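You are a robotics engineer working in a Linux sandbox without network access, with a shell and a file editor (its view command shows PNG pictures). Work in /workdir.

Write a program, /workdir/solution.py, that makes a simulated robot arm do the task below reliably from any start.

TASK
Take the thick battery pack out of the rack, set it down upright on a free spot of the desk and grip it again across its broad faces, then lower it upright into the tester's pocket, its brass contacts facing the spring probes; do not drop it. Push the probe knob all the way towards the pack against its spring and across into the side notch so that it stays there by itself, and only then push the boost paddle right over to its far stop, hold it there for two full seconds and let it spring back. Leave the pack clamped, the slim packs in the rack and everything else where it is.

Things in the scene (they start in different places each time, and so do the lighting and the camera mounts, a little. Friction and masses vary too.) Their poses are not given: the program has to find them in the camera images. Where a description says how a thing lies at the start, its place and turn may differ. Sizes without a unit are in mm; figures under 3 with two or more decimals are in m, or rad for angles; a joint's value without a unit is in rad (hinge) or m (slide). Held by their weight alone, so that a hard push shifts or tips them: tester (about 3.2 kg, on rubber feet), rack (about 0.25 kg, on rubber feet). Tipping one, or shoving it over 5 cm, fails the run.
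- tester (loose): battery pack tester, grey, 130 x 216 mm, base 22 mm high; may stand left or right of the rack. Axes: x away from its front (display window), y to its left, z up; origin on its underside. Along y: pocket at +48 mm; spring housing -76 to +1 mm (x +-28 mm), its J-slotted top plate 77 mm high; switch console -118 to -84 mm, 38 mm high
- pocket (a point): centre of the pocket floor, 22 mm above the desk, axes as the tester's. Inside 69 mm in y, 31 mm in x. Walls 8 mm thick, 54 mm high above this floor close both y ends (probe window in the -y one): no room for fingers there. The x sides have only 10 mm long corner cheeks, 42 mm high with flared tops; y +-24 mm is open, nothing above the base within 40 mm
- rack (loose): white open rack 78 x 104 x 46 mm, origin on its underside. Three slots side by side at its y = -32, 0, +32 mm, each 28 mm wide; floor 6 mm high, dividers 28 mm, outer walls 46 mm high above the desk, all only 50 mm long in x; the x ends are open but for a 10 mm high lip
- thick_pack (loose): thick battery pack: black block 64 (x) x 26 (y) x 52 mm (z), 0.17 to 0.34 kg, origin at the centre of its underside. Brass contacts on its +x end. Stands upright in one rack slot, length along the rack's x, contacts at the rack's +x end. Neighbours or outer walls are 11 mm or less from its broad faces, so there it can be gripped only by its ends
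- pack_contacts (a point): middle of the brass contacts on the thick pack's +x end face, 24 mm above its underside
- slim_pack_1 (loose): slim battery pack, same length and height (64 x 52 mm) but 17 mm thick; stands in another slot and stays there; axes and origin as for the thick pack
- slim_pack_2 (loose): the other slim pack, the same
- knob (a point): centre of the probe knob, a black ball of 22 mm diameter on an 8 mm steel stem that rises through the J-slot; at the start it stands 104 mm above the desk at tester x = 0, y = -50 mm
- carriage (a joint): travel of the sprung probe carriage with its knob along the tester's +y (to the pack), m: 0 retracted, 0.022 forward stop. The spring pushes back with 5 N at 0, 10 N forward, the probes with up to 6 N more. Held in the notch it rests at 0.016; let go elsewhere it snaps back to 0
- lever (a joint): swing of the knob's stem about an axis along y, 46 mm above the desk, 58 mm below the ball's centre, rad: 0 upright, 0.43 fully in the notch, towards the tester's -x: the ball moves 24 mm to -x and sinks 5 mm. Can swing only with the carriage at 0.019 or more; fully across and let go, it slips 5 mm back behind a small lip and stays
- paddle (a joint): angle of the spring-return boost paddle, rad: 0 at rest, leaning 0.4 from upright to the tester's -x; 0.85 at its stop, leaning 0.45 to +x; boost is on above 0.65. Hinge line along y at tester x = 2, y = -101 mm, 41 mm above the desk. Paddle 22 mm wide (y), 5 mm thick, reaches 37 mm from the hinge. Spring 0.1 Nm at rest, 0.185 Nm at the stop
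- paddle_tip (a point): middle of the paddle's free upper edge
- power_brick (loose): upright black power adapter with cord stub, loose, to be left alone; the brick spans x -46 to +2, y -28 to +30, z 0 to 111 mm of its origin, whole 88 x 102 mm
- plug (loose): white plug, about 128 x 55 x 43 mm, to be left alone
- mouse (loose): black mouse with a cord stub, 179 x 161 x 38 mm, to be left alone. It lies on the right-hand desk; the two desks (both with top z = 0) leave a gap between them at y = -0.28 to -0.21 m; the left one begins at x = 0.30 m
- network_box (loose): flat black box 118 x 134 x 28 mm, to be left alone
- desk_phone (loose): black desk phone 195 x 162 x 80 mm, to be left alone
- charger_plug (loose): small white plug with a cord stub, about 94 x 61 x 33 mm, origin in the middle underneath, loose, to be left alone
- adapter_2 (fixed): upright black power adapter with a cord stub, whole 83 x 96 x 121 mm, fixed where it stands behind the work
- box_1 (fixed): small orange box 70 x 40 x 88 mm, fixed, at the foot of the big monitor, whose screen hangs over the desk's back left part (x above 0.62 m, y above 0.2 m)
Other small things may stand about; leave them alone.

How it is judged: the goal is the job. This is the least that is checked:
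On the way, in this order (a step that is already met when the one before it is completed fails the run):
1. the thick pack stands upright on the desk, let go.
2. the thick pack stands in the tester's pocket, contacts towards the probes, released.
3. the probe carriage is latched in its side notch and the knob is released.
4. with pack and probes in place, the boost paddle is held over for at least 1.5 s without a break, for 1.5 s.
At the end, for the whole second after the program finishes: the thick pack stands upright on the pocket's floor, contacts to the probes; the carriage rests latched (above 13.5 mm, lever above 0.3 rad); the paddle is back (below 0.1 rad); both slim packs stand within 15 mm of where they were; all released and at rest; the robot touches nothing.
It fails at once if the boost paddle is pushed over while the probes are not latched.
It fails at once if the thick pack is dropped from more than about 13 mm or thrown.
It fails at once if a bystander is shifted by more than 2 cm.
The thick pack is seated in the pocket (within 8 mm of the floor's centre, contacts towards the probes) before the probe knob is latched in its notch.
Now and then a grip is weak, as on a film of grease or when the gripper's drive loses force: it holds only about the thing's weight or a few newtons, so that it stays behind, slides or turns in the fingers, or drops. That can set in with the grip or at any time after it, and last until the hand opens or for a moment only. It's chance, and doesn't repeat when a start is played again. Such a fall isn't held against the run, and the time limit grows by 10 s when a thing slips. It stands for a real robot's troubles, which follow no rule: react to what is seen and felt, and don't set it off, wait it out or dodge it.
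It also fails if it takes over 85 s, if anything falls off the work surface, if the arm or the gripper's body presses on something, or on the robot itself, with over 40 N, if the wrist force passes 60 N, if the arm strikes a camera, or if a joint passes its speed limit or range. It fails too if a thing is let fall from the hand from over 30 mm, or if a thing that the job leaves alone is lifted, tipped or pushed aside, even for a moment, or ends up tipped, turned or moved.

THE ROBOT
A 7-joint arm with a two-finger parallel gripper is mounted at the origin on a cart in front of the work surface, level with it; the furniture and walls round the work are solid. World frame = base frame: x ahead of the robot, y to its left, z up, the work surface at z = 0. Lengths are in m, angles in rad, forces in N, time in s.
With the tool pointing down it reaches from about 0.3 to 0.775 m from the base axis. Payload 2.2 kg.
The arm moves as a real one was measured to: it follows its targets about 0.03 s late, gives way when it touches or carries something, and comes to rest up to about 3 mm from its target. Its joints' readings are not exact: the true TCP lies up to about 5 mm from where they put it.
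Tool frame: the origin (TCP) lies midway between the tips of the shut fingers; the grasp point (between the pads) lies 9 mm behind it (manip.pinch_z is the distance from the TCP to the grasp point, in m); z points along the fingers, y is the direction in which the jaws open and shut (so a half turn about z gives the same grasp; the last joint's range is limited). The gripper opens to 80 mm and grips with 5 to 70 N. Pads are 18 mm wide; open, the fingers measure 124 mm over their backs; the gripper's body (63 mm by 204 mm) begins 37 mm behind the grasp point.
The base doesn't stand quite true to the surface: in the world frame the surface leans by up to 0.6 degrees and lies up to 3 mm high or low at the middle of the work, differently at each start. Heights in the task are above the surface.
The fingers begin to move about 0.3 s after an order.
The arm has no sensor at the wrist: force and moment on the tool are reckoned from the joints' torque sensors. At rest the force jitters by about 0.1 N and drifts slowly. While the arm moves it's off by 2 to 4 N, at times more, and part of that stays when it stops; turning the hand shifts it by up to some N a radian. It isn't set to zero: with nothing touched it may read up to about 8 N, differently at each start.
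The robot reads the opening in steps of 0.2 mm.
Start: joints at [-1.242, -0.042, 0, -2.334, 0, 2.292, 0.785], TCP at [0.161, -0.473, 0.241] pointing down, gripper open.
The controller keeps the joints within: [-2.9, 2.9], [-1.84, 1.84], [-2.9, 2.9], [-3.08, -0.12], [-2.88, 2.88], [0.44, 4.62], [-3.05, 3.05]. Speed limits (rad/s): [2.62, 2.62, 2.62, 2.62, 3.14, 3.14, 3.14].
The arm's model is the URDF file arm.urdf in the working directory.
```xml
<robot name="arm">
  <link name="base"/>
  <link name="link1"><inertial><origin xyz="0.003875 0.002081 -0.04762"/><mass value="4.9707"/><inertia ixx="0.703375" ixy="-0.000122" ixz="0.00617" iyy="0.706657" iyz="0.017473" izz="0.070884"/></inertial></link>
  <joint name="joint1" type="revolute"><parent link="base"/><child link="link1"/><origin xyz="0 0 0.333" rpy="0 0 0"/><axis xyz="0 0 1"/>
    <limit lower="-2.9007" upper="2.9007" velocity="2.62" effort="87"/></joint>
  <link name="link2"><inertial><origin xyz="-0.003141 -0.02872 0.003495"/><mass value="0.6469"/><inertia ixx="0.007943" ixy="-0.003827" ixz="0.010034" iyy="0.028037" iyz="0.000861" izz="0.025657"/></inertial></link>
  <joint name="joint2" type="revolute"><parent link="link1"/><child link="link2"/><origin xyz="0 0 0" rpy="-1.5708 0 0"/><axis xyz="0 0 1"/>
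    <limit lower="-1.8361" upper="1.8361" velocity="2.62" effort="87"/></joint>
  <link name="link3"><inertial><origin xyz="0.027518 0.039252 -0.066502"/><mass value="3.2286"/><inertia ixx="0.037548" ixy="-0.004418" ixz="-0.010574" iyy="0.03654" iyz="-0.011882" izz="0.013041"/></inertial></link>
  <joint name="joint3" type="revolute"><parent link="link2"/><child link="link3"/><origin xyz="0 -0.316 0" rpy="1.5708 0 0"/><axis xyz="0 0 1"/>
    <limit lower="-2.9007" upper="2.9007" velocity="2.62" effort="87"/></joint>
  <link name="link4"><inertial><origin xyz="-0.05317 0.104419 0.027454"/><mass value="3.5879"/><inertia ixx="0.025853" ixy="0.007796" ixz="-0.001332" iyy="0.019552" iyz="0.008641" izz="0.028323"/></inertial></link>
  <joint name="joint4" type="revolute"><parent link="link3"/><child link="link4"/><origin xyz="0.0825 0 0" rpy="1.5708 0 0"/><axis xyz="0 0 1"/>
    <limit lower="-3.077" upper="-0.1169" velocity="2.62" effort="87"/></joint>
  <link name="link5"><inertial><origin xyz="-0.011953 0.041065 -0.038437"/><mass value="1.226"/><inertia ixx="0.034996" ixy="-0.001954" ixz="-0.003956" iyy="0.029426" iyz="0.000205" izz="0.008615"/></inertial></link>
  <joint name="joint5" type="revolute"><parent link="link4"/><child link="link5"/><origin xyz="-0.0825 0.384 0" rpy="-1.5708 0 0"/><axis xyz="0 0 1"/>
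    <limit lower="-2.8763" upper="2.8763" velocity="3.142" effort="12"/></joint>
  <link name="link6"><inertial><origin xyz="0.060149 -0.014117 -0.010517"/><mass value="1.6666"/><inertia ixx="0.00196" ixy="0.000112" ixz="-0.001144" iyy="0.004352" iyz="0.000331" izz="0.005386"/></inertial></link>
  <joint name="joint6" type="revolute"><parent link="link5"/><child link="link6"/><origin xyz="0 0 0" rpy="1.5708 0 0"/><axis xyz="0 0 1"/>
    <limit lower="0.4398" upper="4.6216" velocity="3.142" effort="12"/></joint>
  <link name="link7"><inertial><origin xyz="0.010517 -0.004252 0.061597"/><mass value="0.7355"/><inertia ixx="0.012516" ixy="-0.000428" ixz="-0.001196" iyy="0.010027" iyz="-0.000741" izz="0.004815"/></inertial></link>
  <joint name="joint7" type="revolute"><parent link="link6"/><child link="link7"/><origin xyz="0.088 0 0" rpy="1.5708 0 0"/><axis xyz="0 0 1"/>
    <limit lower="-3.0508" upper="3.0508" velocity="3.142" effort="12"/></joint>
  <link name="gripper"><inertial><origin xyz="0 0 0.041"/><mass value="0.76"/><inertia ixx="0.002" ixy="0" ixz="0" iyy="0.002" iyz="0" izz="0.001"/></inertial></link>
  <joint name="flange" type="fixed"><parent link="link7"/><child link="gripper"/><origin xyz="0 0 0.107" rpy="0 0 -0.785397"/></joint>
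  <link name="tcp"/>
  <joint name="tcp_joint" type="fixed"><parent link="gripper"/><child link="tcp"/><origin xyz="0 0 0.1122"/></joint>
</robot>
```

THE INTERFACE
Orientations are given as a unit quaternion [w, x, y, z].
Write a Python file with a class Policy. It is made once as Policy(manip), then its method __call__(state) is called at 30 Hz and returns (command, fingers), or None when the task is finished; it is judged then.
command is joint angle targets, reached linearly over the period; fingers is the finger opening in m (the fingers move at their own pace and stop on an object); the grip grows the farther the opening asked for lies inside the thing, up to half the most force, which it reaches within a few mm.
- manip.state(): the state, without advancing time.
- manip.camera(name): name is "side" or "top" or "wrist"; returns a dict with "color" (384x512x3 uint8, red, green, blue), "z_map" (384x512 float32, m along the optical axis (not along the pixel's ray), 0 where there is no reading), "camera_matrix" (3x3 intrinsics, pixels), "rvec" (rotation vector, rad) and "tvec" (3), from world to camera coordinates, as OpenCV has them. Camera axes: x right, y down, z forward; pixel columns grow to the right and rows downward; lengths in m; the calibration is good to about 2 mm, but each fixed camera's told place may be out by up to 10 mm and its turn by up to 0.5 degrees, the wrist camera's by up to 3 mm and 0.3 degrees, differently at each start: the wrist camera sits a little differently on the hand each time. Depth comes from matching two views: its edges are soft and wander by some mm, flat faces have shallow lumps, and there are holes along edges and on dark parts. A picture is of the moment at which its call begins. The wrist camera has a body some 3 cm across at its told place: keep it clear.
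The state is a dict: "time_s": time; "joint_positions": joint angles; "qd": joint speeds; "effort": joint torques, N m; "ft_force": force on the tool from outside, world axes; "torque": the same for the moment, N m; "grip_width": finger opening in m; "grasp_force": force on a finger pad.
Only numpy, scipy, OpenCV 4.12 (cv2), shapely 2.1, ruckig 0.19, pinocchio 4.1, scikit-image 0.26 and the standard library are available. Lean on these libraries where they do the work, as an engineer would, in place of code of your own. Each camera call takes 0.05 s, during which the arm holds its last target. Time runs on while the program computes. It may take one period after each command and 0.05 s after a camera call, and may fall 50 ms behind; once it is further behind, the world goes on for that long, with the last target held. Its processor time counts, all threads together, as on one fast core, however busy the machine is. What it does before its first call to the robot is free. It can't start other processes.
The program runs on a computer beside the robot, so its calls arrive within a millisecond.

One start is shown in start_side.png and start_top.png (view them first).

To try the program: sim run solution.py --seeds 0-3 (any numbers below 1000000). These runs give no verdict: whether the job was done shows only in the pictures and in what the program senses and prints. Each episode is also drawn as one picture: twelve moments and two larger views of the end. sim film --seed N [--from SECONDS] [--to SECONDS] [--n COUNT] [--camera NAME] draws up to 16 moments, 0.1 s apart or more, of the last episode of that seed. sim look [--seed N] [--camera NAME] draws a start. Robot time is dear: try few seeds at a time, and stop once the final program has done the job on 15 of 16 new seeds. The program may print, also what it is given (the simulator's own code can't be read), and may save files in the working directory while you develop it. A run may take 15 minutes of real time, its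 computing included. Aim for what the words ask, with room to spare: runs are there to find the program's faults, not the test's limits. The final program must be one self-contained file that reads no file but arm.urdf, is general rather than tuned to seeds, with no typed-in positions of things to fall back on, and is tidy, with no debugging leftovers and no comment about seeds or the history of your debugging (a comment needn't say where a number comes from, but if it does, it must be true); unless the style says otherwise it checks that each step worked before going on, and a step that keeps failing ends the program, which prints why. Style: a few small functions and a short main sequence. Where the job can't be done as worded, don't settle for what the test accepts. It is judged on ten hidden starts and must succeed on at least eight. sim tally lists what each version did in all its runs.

View /workdir/start_side.png

View /workdir/start_top.png

```bash
cd /workdir; ls -la; sim --help; sim run --help; sim look --help; sim film --help; nproc; python -V
```

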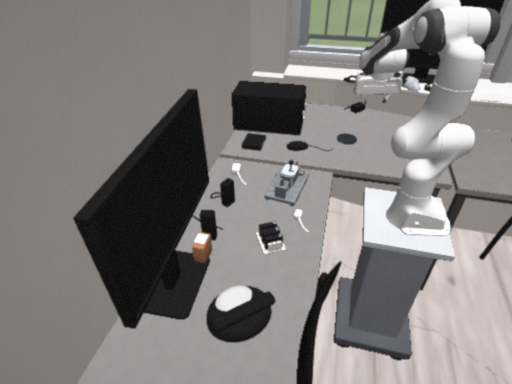

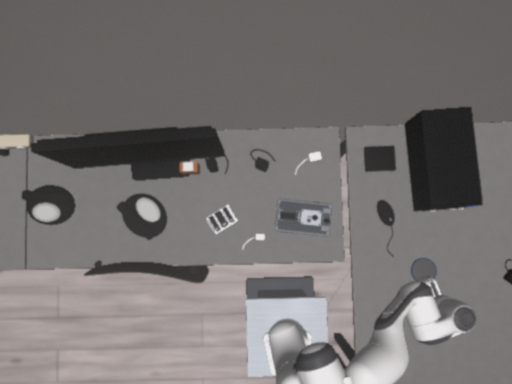

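```text
total 516
drwxr-xr-x  3 agent agent   4096 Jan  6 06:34 .
drwxr-xr-x 23 root  root    4096 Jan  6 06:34 ..
-rw-r--r--  1 agent agent   3568 Jan  1  1970 arm.urdf
drwxr-xr-x  2 agent agent   4096 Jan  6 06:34 pics
-rw-r--r--  1 agent agent 282295 Jan  1  1970 start_side.png
-rw-r--r--  1 agent agent 227018 Jan  1  1970 start_top.png
usage: sim [-h] {run,look,film,tally} ...

positional arguments:
  {run,look,film,tally}

options:
  -h, --help            show this help message and exit
usage: sim run [-h] [--seeds SEEDS] [--film] program

positional arguments:
  program

options:
  -h, --help     show this help message and exit
  --seeds SEEDS
  --film
usage: sim look [-h] [--seed SEED] [--camera CAMERA]

options:
  -h, --help       show this help message and exit
  --seed SEED
  --camera CAMERA
usage: sim film [-h] [--seed SEED] [--from START] [--to STOP] [--n N]
                [--camera CAMERA]

options:
  -h, --help       show this help message and exit
  --seed SEED
  --from START
  --to STOP
  --n N
  --camera CAMERA
4
Python 3.13.15
```

```bash
cd /workdir; ls pics; for s in 0 1 2 3 4 5; do sim look --seed $s --camera top; done; sim look --seed 0 --camera wrist; sim tally; python -c "import matplotlib; print('mpl')"; python -c "import PIL; print('pil')"; pip list 2>/dev/null
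```

```text
picture: /workdir/pics/look_1.png
picture: /workdir/pics/look_2.png
picture: /workdir/pics/look_3.png
picture: /workdir/pics/look_4.png
picture: /workdir/pics/look_5.png
picture: /workdir/pics/look_6.png
picture: /workdir/pics/look_7.png
no runs yet
pil
Traceback (most recent call last):
  File "<string>", line 1, in <module>
    import matplotlib; print('mpl')
    ^^^^^^^^^^^^^^^^^
ModuleNotFoundError: No module named 'matplotlib'
```

```bash
cd /workdir; python -c "
import cv2,numpy as np
ims=[cv2.imread(f'pics/look_{i}.png') for i in range(1,8)]
print([i.shape for i in ims])
c=[cv2.resize(i[110:300,130:400],None,fx=2.5,fy=2.5,interpolation=cv2.INTER_CUBIC) for i in ims[:6]]
cv2.imwrite('/tmp/m.png',np.vstack([np.hstack(c[0:2]),np.hstack(c[2:4]),np.hstack(c[4:6])]))
"
```

View /tmp/m.png

View /workdir/pics/look_7.png

```text
[(384, 512, 3), (384, 512, 3), (384, 512, 3), (384, 512, 3), (384, 512, 3), (384, 512, 3), (384, 512, 3)]
```

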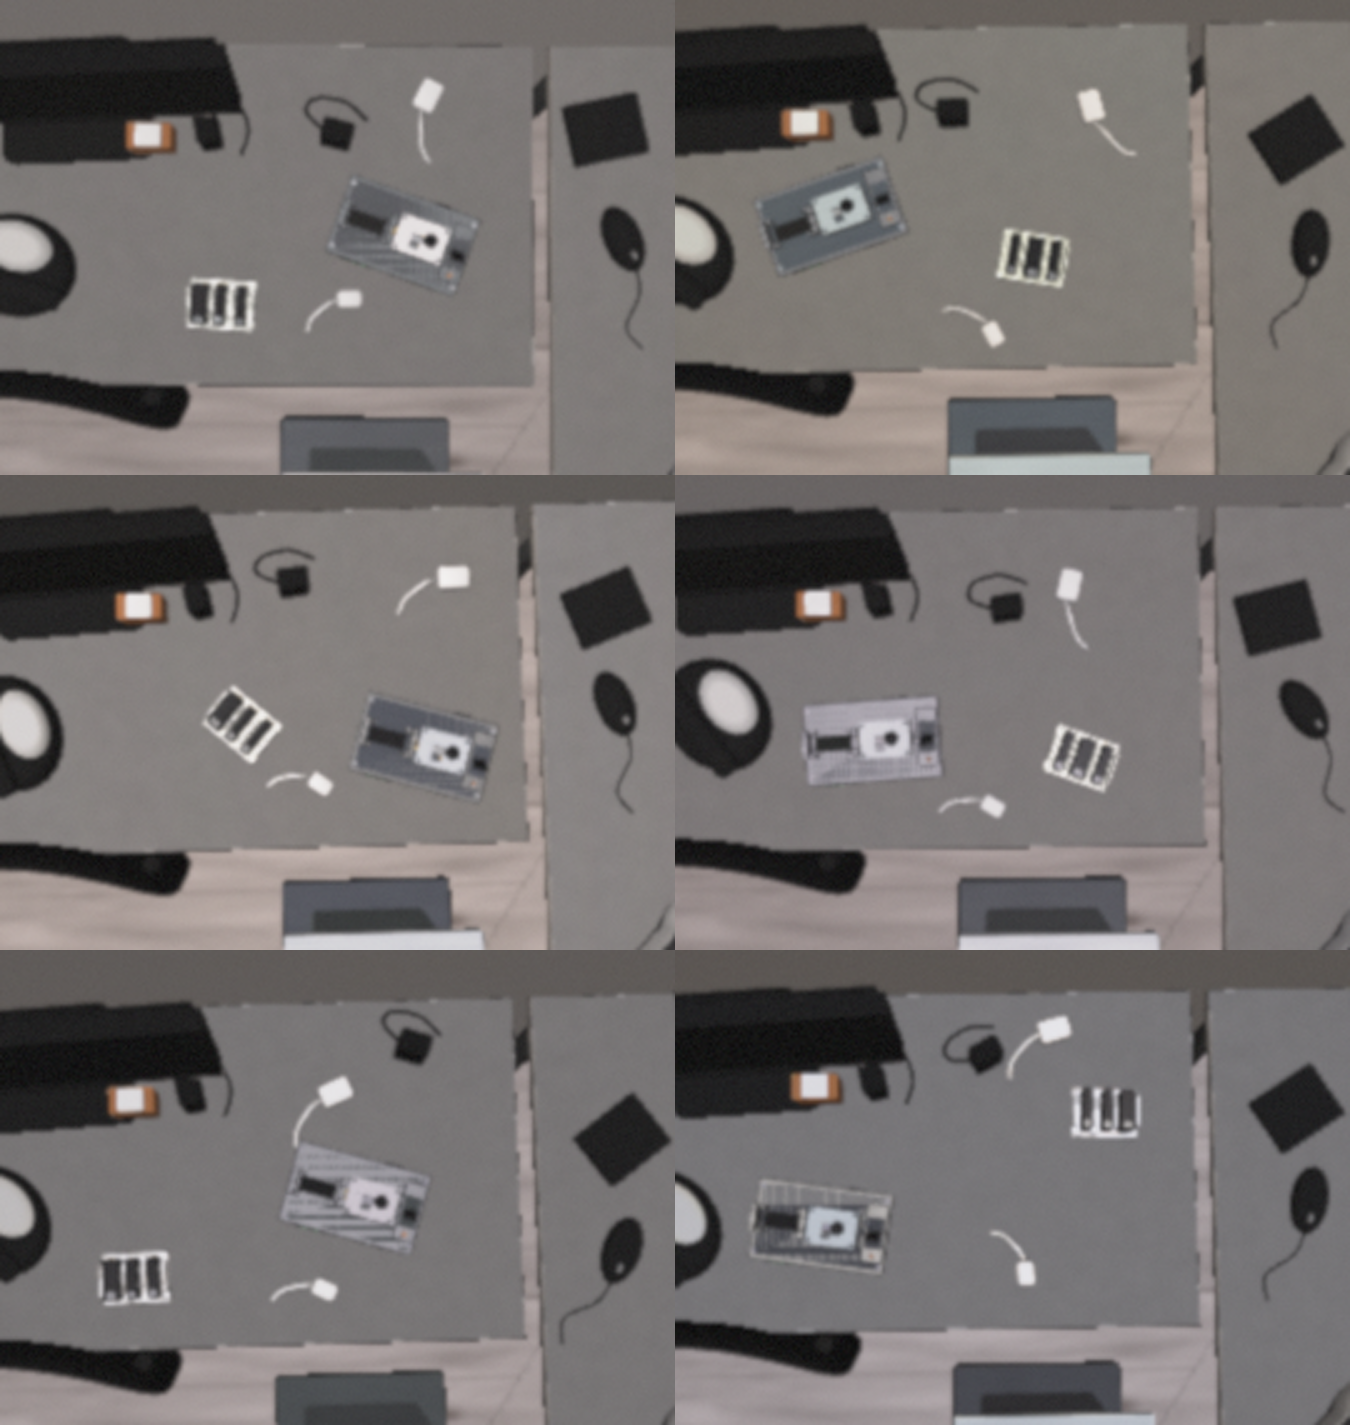

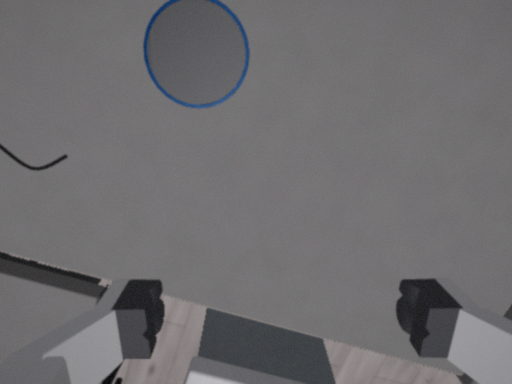

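```bash
mkdir -p /workdir/dev/data; cd /workdir; cat > dev/probe0.py <<'E'
import numpy as np, pickle, cv2, time
import pinocchio as pin
class Policy:
    def __init__(s, manip):
        s.m=manip
        print([a for a in dir(manip) if not a.startswith('_')], manip.pinch_z)
        st=manip.state(); print(st)
        model=pin.buildModelFromUrdf('arm.urdf'); d=model.createData()
        pin.framesForwardKinematics(model,d,np.array(st['joint_positions']))
        T=d.oMf[model.getFrameId('tcp')].homogeneous
        print(T)
        out={}
        for n in ('top','side','wrist'):
            c=manip.camera(n); out[n]=c
            R=cv2.Rodrigues(np.array(c['rvec']))[0]; C=np.eye(4); C[:3,:3]=R.T; C[:3,3]=-R.T@np.ravel(c['tvec'])
            print(n,c['camera_matrix'],C,c.keys())
            if n=='wrist': print(np.linalg.inv(T)@C)
        pickle.dump(out,open('dev/data/p0.pkl','wb'))
    def __call__(s,st):
        return None
E
sim run dev/probe0.py --seeds 0
```

```text
seed 0: ran (1.45 s)
  peaks (forces smoothed over 0.04 s; joint_speed as a share of its limit): {'wrist_N': 0.09, 'joint_speed': 0.0}
  printed:
    ['Unreachable', 'camera', 'pinch_z', 'state'] 0.0088
    {'time_s': 0.0, 'joint_positions': array([-1.24211137e+00, -4.19000900e-02,  1.21796611e-04, -2.33593884e+00,
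            3.81078203e-05,  2.29211366e+00,  7.85440302e-01]), 'qd': array([-8.53227410e-04, -3.16260354e-04, -4.52247088e-04, -3.92522471e-05,
            3.93804122e-04,  1.11058646e-03,  9.43731267e-05]), 'effort': array([ -1.29910919, -28.66865696,  -1.29542817,  23.41500669,
             0.2709367 ,   3.18057265,   0.18558074]), 'ft_force': array([ 1.86156737,  1.73561169, -2.78962641]), 'torque': array([ 0.28999901, -0.18467871,  0.0777422 ]), 'grasp_force': 0.0, 'grip_width': 0.080442}
    [[ 3.22848726e-01 -9.46450394e-01 -5.92436459e-04  1.61218273e-01]
     [-9.46448622e-01 -3.22849268e-01  1.83192150e-03 -4.72492422e-01]
     [-1.92509050e-03 -3.07228516e-05 -9.99998147e-01  2.40518213e-01]
     [ 0.00000000e+00  0.00000000e+00  0.00000000e+00  1.00000000e+00]]
    top [[466.32870369   0.         254.30108253]
     [  0.         466.32870369 192.27496534]
     [  0.           0.           1.        ]] [[-1.61746390e-04 -9.97688071e-01  6.79594485e-02  4.48371516e-01]
     [-9.99989066e-01  4.78976063e-04  4.65165756e-03  1.08093247e-01]
     [-4.67345421e-03 -6.79579531e-02 -9.97677240e-01  1.86104695e+00]
     [ 0.00000000e+00  0.00000000e+00  0.00000000e+00  1.00000000e+00]] dict_keys(['color', 'z_map', 'camera_matrix', 'rvec', 'tvec'])
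    side [[351.59922037   0.         251.86935139]
     [  0.         351.59922037 192.13061996]
     [  0.           0.           1.        ]] [[-0.97069527 -0.14276759  0.19330834  0.29053565]
     [-0.24012756  0.60789027 -0.75684091  1.09417564]
     [-0.00945791 -0.78108055 -0.62435864  0.91553046]
     [ 0.          0.          0.          1.        ]] dict_keys(['color', 'z_map', 'camera_matrix', 'rvec', 'tvec'])
    wrist [[317.13381411   0.         250.32219765]
     [  0.         317.13381411 187.62389758]
     [  0.           0.           1.        ]] [[-0.94672873 -0.305948   -0.10050141  0.19108247]
     [-0.32202837  0.8979188   0.30006593 -0.53262322]
     [-0.00156247  0.31644534 -0.94860946  0.33408528]
     [ 0.          0.          0.          1.        ]] dict_keys(['color', 'z_map', 'camera_matrix', 'rvec', 'tvec'])
    [[-8.63849416e-04 -9.49218118e-01 -3.14617574e-01  6.63722071e-02]
     [ 9.99998451e-01 -3.37542577e-04 -1.72732420e-03 -8.85466836e-03]
     [ 1.53341060e-03 -3.14618579e-01  9.49216940e-01 -9.36947367e-02]
     [ 0.00000000e+00  0.00000000e+00  0.00000000e+00  1.00000000e+00]]
1 run
```

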